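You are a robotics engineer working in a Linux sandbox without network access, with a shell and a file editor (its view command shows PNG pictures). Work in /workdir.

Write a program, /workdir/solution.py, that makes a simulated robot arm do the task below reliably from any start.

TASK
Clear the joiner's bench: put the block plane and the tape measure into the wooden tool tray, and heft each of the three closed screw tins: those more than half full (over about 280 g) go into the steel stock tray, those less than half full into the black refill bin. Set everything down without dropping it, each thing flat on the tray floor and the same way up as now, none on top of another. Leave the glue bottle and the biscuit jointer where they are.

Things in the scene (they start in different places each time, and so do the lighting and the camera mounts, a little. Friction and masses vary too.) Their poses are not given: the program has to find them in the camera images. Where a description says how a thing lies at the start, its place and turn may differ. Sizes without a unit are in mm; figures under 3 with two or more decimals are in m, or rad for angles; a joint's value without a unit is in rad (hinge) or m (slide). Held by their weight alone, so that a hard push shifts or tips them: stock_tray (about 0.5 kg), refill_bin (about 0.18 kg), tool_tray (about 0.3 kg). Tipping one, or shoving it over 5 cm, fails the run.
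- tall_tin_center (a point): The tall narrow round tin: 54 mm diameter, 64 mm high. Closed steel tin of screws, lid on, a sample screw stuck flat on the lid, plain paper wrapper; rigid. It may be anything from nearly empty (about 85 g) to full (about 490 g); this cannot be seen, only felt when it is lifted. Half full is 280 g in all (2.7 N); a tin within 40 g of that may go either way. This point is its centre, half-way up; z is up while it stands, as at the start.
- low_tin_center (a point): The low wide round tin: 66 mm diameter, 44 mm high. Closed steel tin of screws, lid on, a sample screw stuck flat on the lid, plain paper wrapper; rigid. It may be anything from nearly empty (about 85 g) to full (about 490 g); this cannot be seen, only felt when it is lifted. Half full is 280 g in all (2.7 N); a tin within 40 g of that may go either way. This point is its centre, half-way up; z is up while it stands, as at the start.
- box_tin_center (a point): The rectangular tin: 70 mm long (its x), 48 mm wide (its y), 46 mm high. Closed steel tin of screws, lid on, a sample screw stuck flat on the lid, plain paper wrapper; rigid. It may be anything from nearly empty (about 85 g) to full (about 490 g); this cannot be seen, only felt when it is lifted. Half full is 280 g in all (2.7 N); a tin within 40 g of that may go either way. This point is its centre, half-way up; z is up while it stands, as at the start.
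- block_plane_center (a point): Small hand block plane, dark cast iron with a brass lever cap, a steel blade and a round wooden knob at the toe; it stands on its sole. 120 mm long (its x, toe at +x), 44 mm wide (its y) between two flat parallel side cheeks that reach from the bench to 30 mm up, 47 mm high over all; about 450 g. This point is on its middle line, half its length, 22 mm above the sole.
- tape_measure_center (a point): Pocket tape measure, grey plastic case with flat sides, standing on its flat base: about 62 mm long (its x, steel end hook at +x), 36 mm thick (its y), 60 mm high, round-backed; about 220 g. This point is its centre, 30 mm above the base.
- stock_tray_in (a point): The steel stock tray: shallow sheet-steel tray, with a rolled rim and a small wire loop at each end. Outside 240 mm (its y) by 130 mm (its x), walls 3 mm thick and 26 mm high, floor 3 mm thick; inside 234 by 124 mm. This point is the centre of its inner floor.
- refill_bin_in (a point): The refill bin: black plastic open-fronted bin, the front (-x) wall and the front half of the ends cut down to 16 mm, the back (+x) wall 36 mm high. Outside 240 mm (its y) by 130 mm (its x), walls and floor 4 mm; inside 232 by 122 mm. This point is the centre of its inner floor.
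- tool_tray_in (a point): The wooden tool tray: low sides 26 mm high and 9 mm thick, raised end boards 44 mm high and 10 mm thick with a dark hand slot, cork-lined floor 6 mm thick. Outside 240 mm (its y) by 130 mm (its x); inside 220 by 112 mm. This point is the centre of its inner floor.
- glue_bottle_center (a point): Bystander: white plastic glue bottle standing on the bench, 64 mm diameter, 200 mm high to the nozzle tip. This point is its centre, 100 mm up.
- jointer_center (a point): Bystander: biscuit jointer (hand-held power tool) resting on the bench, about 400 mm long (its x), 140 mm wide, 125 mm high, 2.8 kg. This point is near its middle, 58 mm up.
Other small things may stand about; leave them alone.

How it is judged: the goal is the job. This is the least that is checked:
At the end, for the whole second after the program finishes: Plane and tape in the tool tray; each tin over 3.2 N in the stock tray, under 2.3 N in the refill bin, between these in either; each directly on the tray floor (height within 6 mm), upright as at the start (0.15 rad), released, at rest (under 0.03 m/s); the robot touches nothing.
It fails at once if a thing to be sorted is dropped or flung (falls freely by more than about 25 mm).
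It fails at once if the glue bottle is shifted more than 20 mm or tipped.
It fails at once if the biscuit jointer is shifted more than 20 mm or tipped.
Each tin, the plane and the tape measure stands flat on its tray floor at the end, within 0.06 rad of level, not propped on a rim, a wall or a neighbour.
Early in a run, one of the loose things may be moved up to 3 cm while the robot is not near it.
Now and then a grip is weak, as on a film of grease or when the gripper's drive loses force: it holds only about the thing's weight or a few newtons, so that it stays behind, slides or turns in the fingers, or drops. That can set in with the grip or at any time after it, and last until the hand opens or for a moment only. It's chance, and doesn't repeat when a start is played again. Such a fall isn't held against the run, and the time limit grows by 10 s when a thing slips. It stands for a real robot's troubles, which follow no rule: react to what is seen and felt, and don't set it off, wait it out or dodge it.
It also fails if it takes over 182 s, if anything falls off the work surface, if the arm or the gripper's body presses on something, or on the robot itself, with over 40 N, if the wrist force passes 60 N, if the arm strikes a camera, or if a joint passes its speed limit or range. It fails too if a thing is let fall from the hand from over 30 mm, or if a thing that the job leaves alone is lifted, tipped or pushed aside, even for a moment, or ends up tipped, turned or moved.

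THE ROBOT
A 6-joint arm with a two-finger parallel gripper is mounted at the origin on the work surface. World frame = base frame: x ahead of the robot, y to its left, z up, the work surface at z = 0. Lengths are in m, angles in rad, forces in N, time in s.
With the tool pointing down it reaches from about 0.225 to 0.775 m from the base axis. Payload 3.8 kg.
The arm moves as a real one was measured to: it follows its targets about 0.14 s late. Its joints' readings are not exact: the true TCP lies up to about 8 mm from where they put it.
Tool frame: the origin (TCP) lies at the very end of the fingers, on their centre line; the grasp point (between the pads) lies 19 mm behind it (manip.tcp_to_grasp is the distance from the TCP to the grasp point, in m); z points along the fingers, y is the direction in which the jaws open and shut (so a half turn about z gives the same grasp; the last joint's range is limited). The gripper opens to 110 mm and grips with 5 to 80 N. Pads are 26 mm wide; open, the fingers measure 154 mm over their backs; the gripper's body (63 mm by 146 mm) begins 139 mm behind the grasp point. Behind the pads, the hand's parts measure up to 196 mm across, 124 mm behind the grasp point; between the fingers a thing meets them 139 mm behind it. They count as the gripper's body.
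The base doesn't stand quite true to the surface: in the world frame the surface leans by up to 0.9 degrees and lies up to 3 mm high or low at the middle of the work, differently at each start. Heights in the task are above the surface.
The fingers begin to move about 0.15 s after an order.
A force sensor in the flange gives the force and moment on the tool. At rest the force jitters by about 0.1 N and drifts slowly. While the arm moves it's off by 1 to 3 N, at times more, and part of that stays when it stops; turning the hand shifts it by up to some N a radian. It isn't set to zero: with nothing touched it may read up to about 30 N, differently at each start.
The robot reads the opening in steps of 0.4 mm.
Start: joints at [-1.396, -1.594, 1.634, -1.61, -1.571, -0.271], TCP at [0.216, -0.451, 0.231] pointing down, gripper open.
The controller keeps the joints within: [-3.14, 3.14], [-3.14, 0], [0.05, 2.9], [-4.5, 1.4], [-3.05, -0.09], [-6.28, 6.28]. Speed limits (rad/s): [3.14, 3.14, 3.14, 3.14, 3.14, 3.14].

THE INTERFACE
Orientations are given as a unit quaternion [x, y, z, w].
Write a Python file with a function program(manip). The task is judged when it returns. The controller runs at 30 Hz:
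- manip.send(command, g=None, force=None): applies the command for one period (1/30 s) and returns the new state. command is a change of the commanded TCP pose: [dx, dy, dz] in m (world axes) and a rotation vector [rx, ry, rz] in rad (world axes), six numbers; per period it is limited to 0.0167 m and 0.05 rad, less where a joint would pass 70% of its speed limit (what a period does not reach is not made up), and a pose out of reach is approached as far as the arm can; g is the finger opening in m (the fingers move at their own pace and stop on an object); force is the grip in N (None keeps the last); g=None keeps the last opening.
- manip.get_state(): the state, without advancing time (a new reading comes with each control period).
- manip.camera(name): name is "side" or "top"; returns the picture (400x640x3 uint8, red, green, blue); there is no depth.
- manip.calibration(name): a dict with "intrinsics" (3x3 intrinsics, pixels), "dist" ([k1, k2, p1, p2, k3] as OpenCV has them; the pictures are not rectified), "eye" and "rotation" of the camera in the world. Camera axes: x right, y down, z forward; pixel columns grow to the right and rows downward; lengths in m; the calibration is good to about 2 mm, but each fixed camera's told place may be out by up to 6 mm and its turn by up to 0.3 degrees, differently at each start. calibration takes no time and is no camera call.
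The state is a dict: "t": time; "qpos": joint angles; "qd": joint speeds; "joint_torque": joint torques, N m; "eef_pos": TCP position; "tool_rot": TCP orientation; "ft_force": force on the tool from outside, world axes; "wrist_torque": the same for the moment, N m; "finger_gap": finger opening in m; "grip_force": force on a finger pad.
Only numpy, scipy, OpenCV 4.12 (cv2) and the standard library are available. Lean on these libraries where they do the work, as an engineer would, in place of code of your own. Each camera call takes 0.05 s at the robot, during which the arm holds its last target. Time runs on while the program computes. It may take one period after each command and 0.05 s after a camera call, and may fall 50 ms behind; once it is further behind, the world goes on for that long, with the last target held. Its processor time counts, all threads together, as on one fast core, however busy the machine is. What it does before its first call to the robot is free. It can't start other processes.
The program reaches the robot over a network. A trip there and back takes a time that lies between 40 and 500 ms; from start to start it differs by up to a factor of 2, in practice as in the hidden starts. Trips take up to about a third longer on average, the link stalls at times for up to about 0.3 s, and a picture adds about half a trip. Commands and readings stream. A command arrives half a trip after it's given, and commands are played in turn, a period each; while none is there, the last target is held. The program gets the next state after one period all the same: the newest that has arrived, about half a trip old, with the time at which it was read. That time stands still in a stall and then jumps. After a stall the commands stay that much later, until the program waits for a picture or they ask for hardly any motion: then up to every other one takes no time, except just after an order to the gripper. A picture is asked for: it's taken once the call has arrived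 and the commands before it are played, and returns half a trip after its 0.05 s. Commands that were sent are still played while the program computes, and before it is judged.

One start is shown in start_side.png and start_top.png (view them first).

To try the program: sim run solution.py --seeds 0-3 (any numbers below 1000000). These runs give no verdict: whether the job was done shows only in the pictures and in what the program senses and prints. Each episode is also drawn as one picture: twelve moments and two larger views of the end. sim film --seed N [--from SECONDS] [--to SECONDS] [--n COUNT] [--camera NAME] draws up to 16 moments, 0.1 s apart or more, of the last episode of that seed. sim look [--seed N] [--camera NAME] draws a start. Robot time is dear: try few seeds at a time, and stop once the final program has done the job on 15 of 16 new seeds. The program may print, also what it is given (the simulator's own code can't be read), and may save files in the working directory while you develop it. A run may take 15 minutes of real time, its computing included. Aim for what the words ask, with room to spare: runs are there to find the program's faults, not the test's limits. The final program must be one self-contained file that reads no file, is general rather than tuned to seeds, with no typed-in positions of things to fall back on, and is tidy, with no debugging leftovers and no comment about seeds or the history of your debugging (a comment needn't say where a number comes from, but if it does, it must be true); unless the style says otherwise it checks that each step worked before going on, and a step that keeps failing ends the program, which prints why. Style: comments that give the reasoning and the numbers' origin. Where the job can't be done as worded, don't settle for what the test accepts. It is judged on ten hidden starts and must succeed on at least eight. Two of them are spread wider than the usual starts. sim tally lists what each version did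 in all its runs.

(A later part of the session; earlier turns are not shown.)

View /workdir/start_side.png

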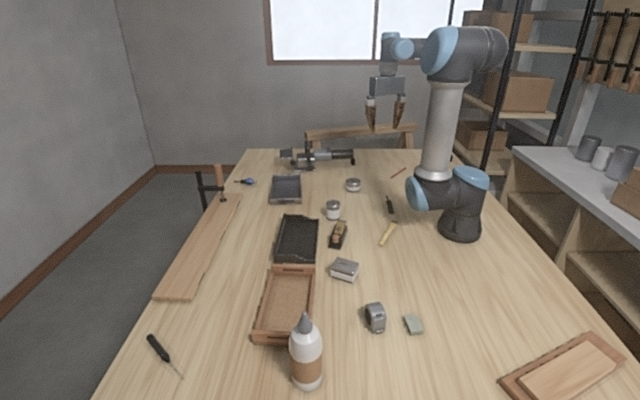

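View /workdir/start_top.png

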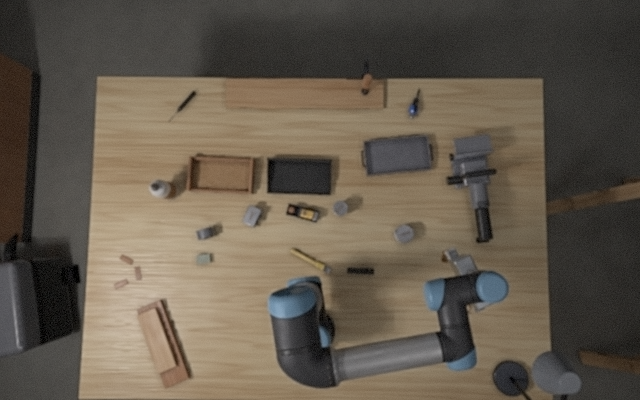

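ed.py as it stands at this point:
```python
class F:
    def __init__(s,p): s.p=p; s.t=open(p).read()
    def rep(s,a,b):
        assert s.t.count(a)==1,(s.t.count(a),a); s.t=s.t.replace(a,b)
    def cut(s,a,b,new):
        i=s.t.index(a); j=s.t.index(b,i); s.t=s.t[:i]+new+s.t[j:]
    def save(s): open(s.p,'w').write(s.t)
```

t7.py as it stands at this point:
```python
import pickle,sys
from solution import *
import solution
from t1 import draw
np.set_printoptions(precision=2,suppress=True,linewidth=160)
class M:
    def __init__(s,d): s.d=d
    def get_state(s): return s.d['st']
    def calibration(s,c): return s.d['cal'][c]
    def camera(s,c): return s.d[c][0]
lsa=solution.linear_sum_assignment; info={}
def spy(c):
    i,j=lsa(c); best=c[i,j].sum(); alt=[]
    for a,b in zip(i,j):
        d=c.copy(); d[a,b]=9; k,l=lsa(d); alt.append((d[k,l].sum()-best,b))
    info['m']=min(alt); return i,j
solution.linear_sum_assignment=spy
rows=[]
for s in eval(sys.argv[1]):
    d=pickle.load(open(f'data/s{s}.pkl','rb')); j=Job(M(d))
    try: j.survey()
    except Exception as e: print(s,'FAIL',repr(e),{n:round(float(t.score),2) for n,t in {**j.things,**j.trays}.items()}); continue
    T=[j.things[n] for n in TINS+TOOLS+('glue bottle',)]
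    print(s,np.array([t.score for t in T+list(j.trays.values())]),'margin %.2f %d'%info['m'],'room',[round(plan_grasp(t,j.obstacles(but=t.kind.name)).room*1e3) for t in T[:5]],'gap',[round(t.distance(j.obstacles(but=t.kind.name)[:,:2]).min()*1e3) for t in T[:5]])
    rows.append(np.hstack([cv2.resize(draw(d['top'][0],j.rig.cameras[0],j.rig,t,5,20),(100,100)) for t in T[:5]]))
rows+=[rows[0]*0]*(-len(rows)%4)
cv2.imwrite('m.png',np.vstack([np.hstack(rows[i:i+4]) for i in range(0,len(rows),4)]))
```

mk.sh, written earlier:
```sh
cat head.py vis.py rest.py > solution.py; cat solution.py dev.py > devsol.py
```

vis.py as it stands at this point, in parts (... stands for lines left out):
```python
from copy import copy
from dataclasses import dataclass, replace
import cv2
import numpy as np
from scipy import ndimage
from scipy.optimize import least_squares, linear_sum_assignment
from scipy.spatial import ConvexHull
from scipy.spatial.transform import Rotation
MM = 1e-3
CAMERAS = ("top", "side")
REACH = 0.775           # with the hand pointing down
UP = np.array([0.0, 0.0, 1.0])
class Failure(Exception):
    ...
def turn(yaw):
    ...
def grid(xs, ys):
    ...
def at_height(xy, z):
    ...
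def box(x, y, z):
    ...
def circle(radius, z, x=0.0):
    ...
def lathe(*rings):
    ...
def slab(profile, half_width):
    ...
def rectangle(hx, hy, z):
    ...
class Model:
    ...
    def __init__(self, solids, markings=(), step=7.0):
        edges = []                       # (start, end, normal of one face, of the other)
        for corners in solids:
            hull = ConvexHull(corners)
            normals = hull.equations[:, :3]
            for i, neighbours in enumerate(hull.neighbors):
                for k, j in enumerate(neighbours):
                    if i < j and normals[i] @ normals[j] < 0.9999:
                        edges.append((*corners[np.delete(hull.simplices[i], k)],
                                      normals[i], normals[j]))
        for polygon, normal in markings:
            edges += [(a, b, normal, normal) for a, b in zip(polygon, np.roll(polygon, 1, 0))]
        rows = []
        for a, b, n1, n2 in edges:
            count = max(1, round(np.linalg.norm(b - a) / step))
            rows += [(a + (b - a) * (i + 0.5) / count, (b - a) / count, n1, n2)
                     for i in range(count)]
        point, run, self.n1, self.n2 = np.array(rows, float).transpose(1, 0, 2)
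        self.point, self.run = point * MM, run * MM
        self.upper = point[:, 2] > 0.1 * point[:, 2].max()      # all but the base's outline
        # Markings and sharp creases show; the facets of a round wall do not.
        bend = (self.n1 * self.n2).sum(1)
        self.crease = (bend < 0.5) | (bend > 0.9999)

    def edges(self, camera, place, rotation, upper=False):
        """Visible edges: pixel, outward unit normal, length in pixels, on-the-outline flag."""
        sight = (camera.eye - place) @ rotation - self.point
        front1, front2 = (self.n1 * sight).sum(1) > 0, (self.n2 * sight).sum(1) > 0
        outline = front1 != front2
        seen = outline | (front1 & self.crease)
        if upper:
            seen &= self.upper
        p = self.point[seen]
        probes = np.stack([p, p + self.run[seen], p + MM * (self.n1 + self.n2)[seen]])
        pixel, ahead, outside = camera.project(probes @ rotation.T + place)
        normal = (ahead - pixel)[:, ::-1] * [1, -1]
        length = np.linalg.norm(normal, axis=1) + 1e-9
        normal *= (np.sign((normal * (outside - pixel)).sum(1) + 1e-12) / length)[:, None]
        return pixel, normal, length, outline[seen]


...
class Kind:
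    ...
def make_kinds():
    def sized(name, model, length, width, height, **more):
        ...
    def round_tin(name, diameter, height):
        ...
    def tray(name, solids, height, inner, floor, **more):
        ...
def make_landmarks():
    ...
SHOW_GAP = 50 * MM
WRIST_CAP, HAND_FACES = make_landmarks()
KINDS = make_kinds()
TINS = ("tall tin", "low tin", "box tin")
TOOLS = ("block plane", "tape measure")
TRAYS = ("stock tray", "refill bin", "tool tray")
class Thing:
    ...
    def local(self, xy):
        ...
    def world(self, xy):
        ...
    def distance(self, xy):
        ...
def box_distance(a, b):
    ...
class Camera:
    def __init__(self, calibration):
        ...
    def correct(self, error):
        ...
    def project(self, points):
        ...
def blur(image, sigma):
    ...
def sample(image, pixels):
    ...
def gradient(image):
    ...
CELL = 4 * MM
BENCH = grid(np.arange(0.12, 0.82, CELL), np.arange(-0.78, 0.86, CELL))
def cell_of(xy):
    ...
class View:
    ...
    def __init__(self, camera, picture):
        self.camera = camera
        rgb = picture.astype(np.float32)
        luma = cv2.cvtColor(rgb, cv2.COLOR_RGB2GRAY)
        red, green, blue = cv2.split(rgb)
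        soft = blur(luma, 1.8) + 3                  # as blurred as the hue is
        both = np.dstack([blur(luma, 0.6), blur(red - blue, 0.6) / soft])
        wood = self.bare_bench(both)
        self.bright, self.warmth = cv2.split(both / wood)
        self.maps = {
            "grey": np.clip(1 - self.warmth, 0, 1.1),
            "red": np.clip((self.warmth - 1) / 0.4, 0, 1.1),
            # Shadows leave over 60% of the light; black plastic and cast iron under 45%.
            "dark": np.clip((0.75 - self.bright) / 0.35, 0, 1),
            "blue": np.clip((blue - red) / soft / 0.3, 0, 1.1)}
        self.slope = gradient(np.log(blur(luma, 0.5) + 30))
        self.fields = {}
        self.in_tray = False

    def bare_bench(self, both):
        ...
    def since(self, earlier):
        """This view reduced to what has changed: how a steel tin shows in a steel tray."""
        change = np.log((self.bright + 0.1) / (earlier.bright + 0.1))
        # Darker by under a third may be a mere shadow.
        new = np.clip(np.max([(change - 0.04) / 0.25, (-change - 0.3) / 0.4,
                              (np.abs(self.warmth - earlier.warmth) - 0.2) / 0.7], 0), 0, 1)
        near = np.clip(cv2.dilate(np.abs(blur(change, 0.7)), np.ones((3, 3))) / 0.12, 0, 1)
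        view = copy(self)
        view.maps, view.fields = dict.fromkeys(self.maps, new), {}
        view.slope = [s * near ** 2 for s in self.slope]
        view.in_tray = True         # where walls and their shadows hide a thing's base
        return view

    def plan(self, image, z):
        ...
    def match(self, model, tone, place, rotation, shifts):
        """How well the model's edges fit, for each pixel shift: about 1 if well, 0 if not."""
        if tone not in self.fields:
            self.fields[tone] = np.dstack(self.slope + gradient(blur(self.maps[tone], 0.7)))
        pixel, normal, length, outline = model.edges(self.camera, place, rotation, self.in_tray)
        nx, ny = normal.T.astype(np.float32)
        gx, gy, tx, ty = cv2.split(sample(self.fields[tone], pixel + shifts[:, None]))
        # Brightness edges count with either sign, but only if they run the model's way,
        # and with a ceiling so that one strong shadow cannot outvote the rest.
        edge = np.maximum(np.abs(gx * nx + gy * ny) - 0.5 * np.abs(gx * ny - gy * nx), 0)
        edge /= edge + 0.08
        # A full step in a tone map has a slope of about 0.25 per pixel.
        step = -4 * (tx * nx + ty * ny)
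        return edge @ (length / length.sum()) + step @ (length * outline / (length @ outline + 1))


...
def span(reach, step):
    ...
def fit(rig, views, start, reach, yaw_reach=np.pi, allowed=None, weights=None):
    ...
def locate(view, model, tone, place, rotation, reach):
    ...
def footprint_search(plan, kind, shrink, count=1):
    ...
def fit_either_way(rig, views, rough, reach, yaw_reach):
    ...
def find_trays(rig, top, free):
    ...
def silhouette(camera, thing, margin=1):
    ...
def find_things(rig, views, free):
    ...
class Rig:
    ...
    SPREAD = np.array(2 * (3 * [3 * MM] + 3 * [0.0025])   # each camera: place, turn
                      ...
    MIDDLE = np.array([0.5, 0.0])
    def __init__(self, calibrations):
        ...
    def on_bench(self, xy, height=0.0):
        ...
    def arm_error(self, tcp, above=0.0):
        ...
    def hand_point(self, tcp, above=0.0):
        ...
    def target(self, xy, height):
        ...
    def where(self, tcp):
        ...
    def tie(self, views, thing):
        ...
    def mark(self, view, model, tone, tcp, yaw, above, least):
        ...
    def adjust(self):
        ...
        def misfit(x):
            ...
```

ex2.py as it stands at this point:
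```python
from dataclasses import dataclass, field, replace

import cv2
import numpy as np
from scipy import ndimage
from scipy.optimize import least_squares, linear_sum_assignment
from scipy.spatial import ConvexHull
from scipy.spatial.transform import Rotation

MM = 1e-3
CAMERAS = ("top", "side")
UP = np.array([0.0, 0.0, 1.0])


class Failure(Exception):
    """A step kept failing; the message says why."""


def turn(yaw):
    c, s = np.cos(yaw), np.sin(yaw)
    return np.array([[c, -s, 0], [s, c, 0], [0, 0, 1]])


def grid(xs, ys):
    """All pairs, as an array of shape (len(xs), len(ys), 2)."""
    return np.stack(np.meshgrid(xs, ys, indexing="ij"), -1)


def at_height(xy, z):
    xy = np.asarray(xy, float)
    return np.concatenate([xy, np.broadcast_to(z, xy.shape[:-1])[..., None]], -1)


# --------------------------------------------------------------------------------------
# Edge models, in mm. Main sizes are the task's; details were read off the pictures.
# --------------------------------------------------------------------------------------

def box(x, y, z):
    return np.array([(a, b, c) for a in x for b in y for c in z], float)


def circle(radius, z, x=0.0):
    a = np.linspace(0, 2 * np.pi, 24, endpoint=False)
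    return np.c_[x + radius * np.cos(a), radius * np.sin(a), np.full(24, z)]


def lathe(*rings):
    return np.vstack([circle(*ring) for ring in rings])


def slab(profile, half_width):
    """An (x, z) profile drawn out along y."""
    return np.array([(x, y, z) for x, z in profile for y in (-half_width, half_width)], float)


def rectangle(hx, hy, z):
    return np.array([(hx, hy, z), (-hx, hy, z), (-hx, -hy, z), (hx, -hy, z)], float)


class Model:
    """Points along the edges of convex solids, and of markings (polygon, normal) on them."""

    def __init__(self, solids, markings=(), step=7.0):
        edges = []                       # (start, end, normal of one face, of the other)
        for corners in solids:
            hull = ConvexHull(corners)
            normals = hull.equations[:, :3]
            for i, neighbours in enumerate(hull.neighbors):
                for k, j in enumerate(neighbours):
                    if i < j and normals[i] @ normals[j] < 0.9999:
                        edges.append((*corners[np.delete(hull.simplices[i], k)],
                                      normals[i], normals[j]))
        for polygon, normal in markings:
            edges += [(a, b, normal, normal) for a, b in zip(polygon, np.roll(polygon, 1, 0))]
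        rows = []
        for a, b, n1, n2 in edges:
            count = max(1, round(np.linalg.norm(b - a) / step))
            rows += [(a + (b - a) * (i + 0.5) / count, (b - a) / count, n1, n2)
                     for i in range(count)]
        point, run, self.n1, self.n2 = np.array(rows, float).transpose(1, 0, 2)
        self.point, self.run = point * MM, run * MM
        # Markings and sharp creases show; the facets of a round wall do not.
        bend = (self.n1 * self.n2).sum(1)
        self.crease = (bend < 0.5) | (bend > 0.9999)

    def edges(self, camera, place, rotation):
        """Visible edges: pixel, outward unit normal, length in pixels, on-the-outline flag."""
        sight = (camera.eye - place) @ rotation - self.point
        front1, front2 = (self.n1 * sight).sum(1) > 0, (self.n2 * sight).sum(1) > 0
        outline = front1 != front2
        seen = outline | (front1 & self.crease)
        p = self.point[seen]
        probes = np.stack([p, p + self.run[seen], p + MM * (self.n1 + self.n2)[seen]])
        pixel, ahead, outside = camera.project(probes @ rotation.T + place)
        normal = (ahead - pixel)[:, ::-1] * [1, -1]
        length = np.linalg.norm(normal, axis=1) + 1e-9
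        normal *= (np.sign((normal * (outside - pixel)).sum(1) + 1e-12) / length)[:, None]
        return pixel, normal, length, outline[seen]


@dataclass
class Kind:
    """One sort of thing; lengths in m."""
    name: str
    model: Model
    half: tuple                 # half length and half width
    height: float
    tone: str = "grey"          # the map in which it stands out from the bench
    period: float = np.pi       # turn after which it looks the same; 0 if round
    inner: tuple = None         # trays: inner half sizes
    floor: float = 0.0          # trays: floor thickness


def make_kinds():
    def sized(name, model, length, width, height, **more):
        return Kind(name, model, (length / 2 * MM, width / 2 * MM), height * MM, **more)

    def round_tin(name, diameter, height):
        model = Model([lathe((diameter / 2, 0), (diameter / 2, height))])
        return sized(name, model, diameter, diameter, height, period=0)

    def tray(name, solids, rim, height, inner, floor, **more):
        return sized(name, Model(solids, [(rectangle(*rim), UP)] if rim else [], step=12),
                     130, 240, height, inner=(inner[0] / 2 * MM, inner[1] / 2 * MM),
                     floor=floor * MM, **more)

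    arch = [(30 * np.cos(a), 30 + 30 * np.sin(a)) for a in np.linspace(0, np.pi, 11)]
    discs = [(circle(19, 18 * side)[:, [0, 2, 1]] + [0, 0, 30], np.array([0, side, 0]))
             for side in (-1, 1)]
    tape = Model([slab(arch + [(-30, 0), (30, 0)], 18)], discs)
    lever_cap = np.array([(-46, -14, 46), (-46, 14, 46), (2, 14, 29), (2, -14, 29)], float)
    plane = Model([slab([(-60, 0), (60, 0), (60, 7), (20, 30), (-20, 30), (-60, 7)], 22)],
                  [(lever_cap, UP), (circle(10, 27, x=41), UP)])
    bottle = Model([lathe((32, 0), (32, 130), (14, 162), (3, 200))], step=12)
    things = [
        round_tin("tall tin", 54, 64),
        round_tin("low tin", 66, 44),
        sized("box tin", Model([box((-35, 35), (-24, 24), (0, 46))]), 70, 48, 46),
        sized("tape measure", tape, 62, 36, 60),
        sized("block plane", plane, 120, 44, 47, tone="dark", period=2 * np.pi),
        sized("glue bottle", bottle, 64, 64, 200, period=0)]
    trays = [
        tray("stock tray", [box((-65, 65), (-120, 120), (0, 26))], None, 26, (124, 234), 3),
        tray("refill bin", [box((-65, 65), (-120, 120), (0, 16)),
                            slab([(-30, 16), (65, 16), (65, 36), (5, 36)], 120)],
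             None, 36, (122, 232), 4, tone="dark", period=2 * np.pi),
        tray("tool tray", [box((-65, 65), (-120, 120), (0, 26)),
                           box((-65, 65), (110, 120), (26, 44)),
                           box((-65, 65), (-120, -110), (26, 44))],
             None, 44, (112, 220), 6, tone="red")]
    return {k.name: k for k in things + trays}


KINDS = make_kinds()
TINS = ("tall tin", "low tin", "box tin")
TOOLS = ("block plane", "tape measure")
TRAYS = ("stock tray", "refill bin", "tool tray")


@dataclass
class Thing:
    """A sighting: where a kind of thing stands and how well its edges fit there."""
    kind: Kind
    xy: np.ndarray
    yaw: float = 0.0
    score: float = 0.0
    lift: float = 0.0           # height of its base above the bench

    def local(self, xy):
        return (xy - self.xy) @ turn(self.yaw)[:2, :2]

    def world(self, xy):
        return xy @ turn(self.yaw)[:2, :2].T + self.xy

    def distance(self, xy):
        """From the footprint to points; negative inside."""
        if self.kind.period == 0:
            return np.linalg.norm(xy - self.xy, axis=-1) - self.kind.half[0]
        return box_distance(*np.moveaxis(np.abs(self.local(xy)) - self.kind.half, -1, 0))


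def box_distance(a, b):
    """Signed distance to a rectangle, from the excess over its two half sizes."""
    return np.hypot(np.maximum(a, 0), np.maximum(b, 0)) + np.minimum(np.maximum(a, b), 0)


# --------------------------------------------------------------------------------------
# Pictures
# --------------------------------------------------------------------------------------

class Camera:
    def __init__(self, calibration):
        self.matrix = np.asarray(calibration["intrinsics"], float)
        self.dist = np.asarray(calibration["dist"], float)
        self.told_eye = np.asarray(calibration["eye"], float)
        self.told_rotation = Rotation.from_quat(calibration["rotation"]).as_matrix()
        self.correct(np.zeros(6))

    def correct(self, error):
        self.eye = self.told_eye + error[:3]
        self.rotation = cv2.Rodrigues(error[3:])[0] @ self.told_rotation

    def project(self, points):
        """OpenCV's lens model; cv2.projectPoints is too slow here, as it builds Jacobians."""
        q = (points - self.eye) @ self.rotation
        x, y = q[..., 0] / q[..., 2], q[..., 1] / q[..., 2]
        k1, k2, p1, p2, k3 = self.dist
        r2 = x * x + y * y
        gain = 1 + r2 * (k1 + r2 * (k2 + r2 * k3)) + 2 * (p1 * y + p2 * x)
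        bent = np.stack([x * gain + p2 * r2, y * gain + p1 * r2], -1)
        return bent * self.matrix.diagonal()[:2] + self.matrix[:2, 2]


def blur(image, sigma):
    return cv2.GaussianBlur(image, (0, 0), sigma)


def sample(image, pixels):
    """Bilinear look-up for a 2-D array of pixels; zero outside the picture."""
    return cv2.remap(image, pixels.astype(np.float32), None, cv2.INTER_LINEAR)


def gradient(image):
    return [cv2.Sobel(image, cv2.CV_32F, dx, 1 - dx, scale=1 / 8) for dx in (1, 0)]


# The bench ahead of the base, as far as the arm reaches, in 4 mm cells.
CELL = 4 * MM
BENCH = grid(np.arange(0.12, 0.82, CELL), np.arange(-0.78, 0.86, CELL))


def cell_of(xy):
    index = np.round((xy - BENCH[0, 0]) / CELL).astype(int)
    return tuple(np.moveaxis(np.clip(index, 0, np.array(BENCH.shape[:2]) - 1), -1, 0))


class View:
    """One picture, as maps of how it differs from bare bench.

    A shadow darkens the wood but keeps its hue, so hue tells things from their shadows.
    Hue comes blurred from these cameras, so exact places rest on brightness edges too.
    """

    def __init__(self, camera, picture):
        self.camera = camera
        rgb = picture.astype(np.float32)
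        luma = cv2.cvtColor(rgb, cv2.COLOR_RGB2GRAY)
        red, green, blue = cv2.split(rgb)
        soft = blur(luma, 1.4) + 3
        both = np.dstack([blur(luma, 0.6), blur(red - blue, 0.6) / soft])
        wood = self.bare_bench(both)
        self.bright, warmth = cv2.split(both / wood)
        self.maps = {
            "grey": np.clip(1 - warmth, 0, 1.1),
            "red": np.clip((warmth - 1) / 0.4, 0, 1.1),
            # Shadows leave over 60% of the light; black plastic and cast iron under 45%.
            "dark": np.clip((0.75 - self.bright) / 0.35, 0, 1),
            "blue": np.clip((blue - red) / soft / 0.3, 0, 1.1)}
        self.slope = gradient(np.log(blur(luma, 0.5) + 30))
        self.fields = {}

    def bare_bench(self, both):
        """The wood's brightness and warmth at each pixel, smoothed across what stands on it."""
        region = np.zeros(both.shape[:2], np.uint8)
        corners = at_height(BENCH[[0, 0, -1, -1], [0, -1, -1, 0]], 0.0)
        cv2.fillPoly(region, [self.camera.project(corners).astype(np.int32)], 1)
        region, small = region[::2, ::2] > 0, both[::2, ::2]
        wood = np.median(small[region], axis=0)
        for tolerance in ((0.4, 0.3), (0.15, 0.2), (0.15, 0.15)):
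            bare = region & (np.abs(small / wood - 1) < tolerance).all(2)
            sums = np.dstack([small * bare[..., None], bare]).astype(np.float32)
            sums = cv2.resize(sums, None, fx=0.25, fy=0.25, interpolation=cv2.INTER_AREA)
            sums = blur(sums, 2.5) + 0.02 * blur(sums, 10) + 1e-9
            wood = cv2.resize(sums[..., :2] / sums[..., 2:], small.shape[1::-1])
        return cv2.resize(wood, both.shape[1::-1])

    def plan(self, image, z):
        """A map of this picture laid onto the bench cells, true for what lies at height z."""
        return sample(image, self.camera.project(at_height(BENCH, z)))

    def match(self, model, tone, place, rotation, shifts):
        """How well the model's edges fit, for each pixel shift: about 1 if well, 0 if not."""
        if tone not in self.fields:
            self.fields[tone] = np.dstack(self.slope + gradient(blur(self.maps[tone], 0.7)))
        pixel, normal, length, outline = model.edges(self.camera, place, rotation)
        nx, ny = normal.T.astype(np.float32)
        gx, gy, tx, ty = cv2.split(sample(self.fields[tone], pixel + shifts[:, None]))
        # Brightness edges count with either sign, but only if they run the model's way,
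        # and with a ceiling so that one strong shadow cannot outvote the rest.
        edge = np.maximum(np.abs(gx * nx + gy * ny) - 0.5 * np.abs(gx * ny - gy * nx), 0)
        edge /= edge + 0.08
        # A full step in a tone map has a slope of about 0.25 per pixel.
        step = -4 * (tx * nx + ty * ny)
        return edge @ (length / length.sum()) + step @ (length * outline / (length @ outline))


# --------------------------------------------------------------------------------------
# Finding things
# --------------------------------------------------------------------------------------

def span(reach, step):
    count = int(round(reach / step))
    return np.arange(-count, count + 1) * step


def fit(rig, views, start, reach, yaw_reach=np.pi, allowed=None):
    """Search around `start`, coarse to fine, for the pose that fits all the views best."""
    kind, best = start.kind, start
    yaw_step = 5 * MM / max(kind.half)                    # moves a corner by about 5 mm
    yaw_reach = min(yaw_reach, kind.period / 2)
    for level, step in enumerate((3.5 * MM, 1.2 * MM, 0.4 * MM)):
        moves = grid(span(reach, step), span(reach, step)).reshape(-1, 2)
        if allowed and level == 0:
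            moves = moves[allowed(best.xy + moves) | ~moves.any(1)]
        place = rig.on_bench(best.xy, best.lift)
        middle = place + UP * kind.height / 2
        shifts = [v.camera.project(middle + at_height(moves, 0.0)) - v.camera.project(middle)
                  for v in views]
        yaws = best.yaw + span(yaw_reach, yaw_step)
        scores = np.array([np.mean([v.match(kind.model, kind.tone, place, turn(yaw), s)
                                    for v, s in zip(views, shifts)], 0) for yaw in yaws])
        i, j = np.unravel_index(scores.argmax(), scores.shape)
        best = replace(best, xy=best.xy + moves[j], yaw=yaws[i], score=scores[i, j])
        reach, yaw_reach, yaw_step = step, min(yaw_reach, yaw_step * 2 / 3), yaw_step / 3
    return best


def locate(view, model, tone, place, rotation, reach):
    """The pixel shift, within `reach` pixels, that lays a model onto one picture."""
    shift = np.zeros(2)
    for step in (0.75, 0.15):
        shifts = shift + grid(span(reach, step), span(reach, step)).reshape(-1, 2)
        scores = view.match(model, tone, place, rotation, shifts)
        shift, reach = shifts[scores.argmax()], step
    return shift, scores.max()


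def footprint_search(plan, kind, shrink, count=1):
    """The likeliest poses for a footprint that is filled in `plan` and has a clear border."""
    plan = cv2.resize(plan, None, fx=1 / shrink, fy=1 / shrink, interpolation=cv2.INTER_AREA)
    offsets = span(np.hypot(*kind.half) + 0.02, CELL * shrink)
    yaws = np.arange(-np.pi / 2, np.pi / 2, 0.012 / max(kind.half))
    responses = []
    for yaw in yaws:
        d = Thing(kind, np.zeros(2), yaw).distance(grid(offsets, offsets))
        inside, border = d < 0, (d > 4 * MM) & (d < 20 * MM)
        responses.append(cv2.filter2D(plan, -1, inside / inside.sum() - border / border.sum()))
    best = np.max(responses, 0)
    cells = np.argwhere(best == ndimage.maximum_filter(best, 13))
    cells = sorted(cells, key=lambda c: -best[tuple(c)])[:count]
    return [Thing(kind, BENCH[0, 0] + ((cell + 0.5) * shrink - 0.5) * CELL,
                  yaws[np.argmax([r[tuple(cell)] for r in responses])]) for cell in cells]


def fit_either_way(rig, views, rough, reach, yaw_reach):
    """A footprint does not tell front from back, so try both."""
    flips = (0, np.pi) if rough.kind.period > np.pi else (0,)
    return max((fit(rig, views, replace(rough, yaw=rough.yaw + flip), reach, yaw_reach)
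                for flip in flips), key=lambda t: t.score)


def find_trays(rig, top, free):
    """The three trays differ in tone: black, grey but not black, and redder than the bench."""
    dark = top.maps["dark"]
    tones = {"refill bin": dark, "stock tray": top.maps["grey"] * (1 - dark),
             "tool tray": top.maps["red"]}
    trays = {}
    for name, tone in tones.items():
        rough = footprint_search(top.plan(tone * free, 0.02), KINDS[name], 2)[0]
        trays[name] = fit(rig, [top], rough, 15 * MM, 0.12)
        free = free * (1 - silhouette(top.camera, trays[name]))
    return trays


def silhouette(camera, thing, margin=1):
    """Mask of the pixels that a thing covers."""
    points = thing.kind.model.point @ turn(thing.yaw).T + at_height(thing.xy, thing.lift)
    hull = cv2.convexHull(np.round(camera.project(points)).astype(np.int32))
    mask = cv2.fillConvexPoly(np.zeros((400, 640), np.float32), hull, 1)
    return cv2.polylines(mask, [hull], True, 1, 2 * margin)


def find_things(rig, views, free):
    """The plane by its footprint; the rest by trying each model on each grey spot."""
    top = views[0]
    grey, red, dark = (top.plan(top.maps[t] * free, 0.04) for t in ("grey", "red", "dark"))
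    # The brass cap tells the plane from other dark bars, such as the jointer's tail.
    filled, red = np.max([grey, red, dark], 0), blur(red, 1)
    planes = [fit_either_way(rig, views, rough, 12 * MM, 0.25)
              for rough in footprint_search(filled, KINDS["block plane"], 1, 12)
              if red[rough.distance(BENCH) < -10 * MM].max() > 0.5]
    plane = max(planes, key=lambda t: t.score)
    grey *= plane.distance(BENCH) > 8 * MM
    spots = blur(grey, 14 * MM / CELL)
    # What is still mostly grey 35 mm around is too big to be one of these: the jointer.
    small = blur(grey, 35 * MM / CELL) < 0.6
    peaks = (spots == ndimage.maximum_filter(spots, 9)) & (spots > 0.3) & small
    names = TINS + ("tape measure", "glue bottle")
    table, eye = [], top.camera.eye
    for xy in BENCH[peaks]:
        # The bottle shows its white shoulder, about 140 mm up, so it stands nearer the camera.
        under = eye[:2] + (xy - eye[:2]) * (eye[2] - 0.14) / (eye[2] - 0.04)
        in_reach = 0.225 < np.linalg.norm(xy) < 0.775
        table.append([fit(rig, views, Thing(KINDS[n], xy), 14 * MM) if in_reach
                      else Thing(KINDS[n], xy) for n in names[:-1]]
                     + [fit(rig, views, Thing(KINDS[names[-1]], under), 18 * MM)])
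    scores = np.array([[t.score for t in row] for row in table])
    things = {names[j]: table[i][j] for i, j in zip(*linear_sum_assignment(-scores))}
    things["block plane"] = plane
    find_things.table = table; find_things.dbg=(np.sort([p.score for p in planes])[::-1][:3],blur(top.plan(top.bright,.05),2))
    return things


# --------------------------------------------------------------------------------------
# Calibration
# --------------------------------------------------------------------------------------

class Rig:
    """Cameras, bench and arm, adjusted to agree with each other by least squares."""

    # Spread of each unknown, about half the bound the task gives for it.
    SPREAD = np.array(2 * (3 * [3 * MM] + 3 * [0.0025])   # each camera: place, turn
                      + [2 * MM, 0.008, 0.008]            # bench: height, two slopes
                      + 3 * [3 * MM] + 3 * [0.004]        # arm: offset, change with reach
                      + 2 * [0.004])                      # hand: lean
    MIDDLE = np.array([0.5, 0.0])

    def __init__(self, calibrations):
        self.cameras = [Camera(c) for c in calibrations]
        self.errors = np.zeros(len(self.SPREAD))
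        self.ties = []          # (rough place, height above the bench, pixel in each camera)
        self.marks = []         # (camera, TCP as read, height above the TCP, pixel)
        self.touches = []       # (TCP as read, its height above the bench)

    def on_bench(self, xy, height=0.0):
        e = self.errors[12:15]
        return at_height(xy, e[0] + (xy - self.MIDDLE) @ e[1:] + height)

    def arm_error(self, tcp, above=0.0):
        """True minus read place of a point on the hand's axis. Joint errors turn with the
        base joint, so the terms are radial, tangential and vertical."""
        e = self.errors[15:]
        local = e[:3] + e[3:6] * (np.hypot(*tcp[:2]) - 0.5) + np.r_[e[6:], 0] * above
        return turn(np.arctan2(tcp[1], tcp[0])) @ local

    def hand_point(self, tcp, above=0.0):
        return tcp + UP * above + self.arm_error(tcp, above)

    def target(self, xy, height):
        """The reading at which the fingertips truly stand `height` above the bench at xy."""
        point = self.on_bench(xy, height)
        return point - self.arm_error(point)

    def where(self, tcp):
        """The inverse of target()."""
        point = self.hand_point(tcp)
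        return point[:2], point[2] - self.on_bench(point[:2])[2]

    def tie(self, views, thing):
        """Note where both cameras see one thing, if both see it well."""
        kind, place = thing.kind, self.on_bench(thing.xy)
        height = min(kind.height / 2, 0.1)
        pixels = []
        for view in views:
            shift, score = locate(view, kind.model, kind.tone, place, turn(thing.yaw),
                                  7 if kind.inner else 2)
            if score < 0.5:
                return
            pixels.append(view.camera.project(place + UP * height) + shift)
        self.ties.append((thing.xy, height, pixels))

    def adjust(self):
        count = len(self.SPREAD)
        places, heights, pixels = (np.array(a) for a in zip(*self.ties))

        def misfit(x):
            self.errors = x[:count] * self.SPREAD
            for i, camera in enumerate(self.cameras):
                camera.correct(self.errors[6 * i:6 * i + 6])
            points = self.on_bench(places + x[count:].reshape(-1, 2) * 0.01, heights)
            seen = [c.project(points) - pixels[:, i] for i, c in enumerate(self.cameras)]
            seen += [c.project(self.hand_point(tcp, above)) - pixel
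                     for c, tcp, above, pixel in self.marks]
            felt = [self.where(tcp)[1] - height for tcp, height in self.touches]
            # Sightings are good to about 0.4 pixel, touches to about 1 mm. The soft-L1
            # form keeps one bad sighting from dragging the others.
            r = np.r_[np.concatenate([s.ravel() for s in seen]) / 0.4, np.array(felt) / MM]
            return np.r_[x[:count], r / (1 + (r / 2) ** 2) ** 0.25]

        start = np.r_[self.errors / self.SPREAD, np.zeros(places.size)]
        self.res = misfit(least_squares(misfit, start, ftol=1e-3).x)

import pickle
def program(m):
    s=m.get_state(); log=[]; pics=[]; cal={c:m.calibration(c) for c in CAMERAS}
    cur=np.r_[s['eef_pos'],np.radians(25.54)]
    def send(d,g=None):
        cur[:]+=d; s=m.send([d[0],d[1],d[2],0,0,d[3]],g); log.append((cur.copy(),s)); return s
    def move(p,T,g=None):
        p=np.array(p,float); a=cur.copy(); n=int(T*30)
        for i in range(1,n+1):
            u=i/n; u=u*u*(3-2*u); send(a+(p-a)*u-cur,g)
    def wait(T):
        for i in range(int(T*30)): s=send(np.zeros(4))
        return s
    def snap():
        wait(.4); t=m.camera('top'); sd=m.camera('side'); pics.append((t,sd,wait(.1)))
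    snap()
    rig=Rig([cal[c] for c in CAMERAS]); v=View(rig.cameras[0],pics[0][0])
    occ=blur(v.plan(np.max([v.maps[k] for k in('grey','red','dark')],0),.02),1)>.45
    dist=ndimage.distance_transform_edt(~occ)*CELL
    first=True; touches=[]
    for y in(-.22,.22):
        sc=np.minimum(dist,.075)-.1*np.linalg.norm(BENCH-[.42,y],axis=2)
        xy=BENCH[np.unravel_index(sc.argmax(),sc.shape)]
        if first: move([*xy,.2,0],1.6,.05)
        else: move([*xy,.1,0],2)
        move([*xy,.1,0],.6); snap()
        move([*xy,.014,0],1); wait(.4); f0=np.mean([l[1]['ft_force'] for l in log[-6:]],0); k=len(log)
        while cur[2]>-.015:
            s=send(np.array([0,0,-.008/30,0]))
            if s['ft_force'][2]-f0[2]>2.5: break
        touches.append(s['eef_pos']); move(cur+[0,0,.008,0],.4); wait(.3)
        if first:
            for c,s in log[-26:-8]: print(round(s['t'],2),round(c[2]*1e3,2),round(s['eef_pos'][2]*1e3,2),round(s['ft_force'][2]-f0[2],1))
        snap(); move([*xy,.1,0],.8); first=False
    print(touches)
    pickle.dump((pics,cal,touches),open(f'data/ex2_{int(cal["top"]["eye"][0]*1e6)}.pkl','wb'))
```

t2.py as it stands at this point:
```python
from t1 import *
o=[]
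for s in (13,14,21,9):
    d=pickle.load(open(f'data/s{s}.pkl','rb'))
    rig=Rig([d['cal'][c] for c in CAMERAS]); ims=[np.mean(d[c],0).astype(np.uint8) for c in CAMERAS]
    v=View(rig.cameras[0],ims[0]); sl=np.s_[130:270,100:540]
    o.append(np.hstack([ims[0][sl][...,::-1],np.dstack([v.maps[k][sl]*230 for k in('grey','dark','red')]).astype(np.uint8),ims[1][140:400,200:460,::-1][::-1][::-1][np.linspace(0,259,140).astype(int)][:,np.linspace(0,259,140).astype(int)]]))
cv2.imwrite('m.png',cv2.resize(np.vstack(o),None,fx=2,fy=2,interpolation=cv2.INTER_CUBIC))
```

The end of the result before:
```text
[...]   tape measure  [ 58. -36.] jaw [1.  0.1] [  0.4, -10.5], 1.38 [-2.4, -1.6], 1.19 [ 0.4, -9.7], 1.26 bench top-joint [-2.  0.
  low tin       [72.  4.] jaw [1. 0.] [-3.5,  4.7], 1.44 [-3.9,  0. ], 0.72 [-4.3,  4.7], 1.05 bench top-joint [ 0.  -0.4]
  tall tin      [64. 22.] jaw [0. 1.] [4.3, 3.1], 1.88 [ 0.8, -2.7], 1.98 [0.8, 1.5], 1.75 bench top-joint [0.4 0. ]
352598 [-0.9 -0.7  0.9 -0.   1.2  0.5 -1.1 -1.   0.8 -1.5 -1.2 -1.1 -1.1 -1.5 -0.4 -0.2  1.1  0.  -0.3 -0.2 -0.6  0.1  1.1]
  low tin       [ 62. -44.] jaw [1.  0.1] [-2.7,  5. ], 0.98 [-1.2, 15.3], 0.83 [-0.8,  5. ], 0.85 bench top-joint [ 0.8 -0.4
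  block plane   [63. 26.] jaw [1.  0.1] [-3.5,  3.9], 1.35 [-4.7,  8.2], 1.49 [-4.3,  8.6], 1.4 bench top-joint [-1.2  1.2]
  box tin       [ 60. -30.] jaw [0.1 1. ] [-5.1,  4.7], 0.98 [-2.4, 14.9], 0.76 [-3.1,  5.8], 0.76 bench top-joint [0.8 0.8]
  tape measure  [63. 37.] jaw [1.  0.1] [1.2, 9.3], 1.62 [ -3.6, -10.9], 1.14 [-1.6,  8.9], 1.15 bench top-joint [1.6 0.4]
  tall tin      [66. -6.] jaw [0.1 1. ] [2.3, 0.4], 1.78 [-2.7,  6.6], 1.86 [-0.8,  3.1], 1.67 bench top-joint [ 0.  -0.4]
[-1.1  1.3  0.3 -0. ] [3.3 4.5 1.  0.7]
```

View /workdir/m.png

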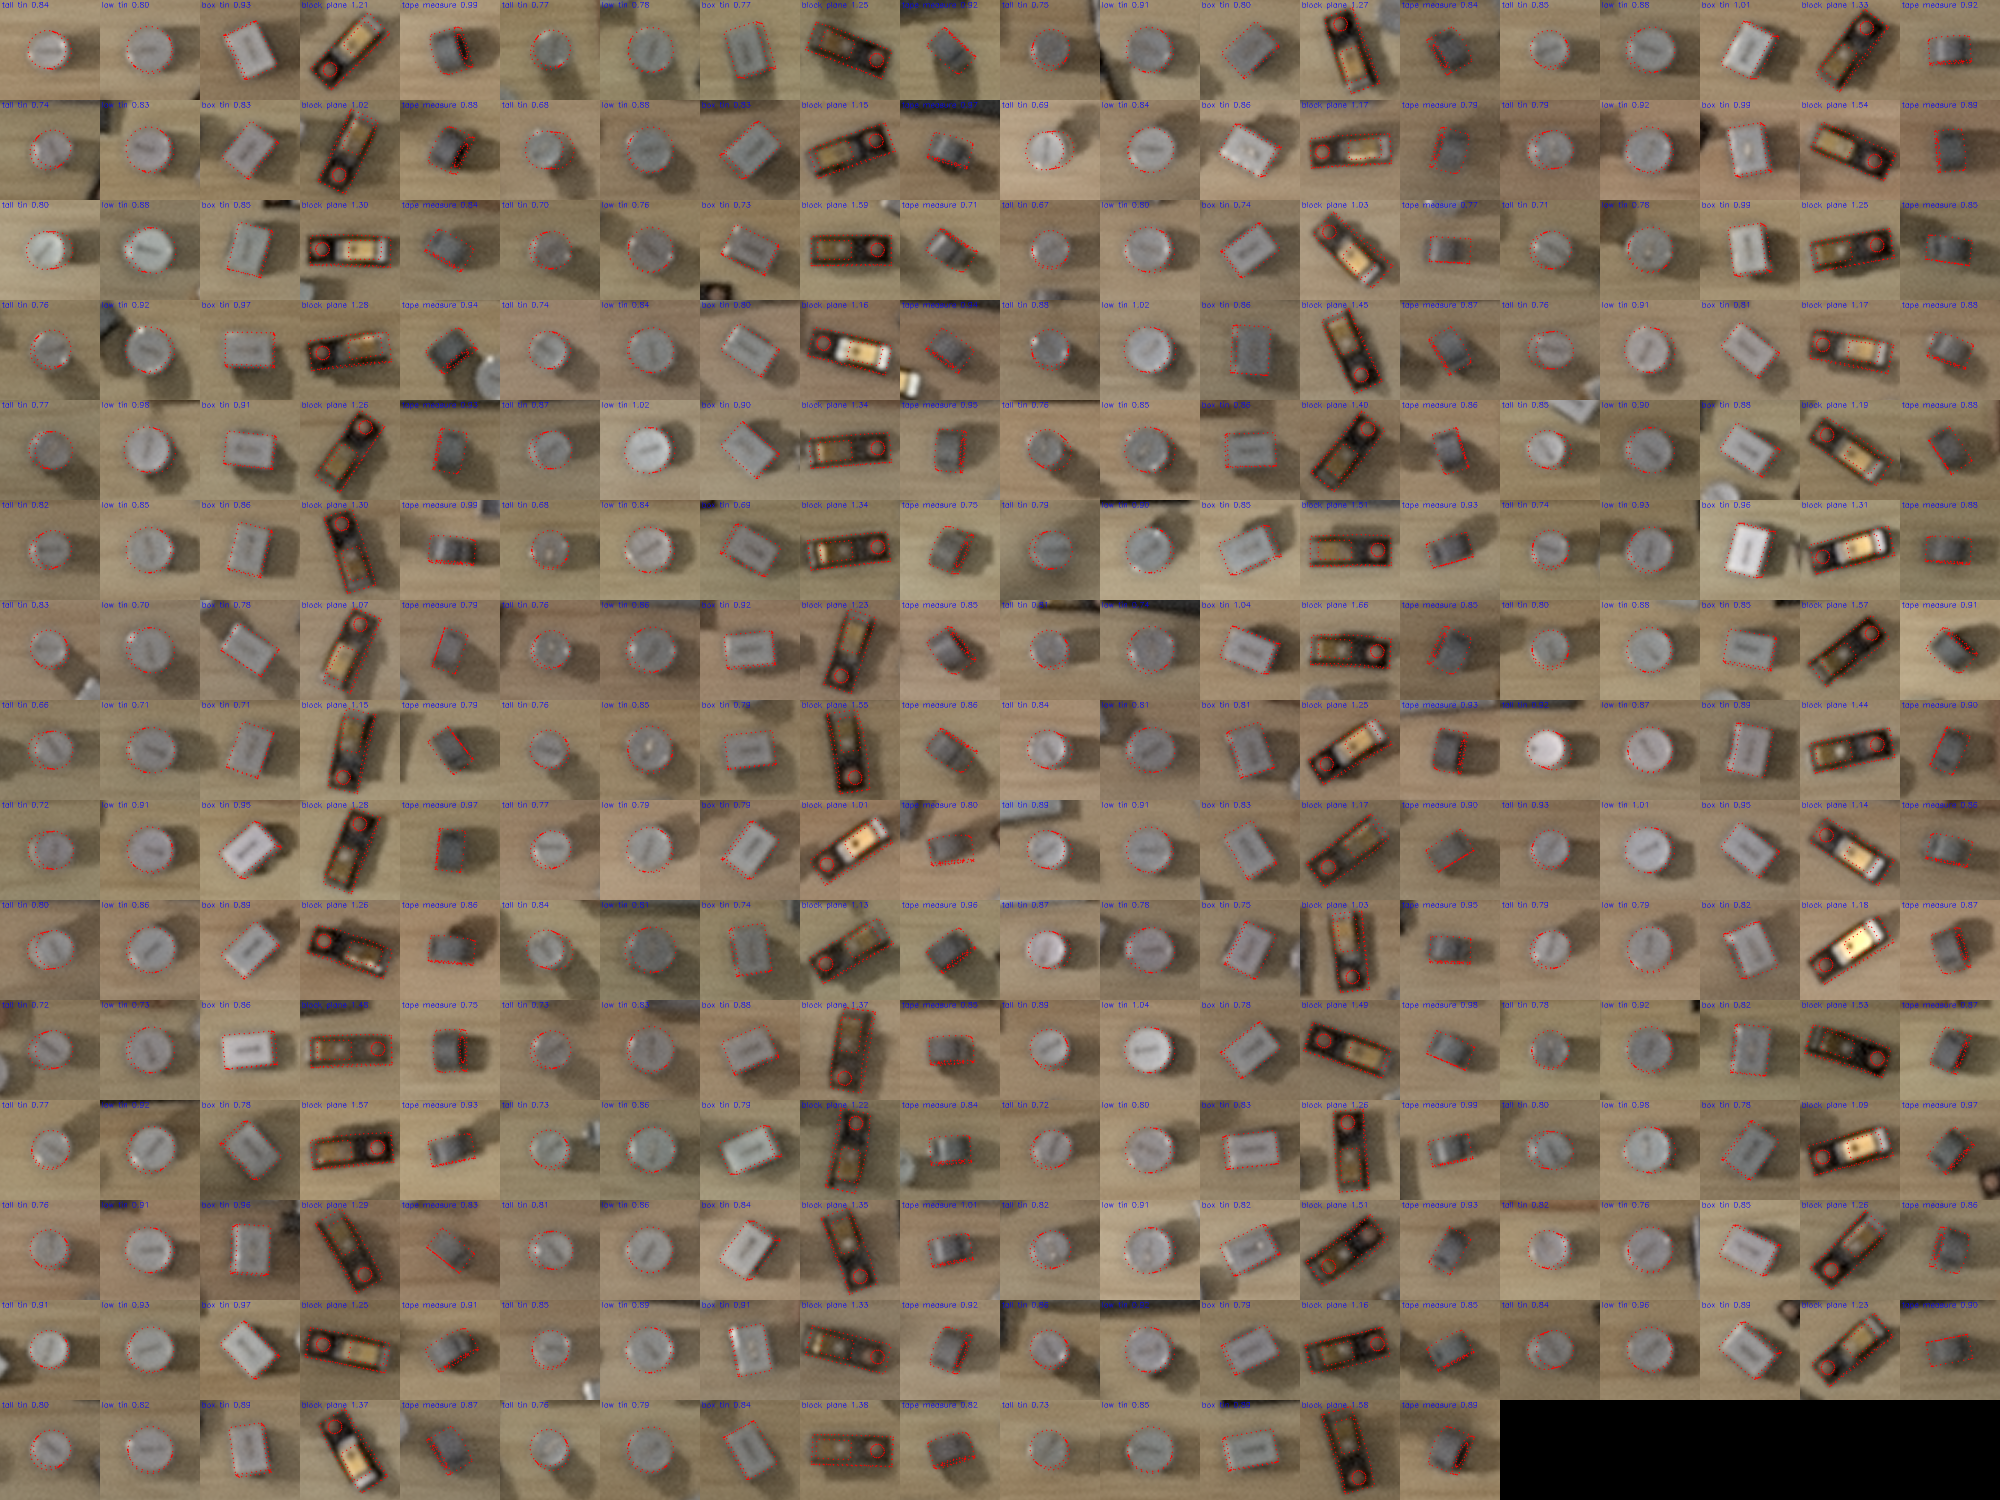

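```bash
cd /workdir; python3 - <<'E'
from ed import F
v=F('vis.py')
v.rep("rotation, upper=False):","rotation):")
v.rep("        if upper:\n            seen &= self.upper\n","")
v.cut("        self.upper =","        # Markings and sharp","")
v.rep("rotation, self.in_tray)","rotation)")
v.rep("        self.in_tray = False\n","")
v.cut("        view.in_tray = True","        return view","")
v.save()
E
sh mk.sh; cat > t8.py <<'E'
import sys; seeds=eval(sys.argv[1]); sys.argv[1]='[0]'
from t7 import *
o=[]
for s in seeds:
    d=pickle.load(open(f'data/s{s}.pkl','rb')); j=Job(M(d))
    try: j.survey()
    except Exception as e: pass
    cam=j.rig.cameras[0]; v=View(cam,d['top'][0]); sl=np.s_[110:270,100:540]
    im=cv2.resize(d['top'][0],None,fx=2,fy=2,interpolation=cv2.INTER_CUBIC)
    for q in cam.project(j.obstacles())*2+.5: cv2.circle(im,q.round().astype(int).tolist(),1,(255,0,0),-1)
    o.append(np.hstack([im[220:540,200:1080,::-1],cv2.resize(np.dstack([v.maps[k][sl]*230 for k in('grey','dark','red')]).astype(np.uint8),None,fx=2,fy=2)]))
cv2.imwrite('m.png',np.vstack(o))
E
python3 t8.py 24,34,49,2
```

View /workdir/m.png

```text
0 [0.84 0.8  0.93 1.21 0.99 0.53 1.49 1.07 1.02] margin 0.22 4 room [16, 16, 16, 16, 16] gap [118, 61, 82, 61, 83]
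```

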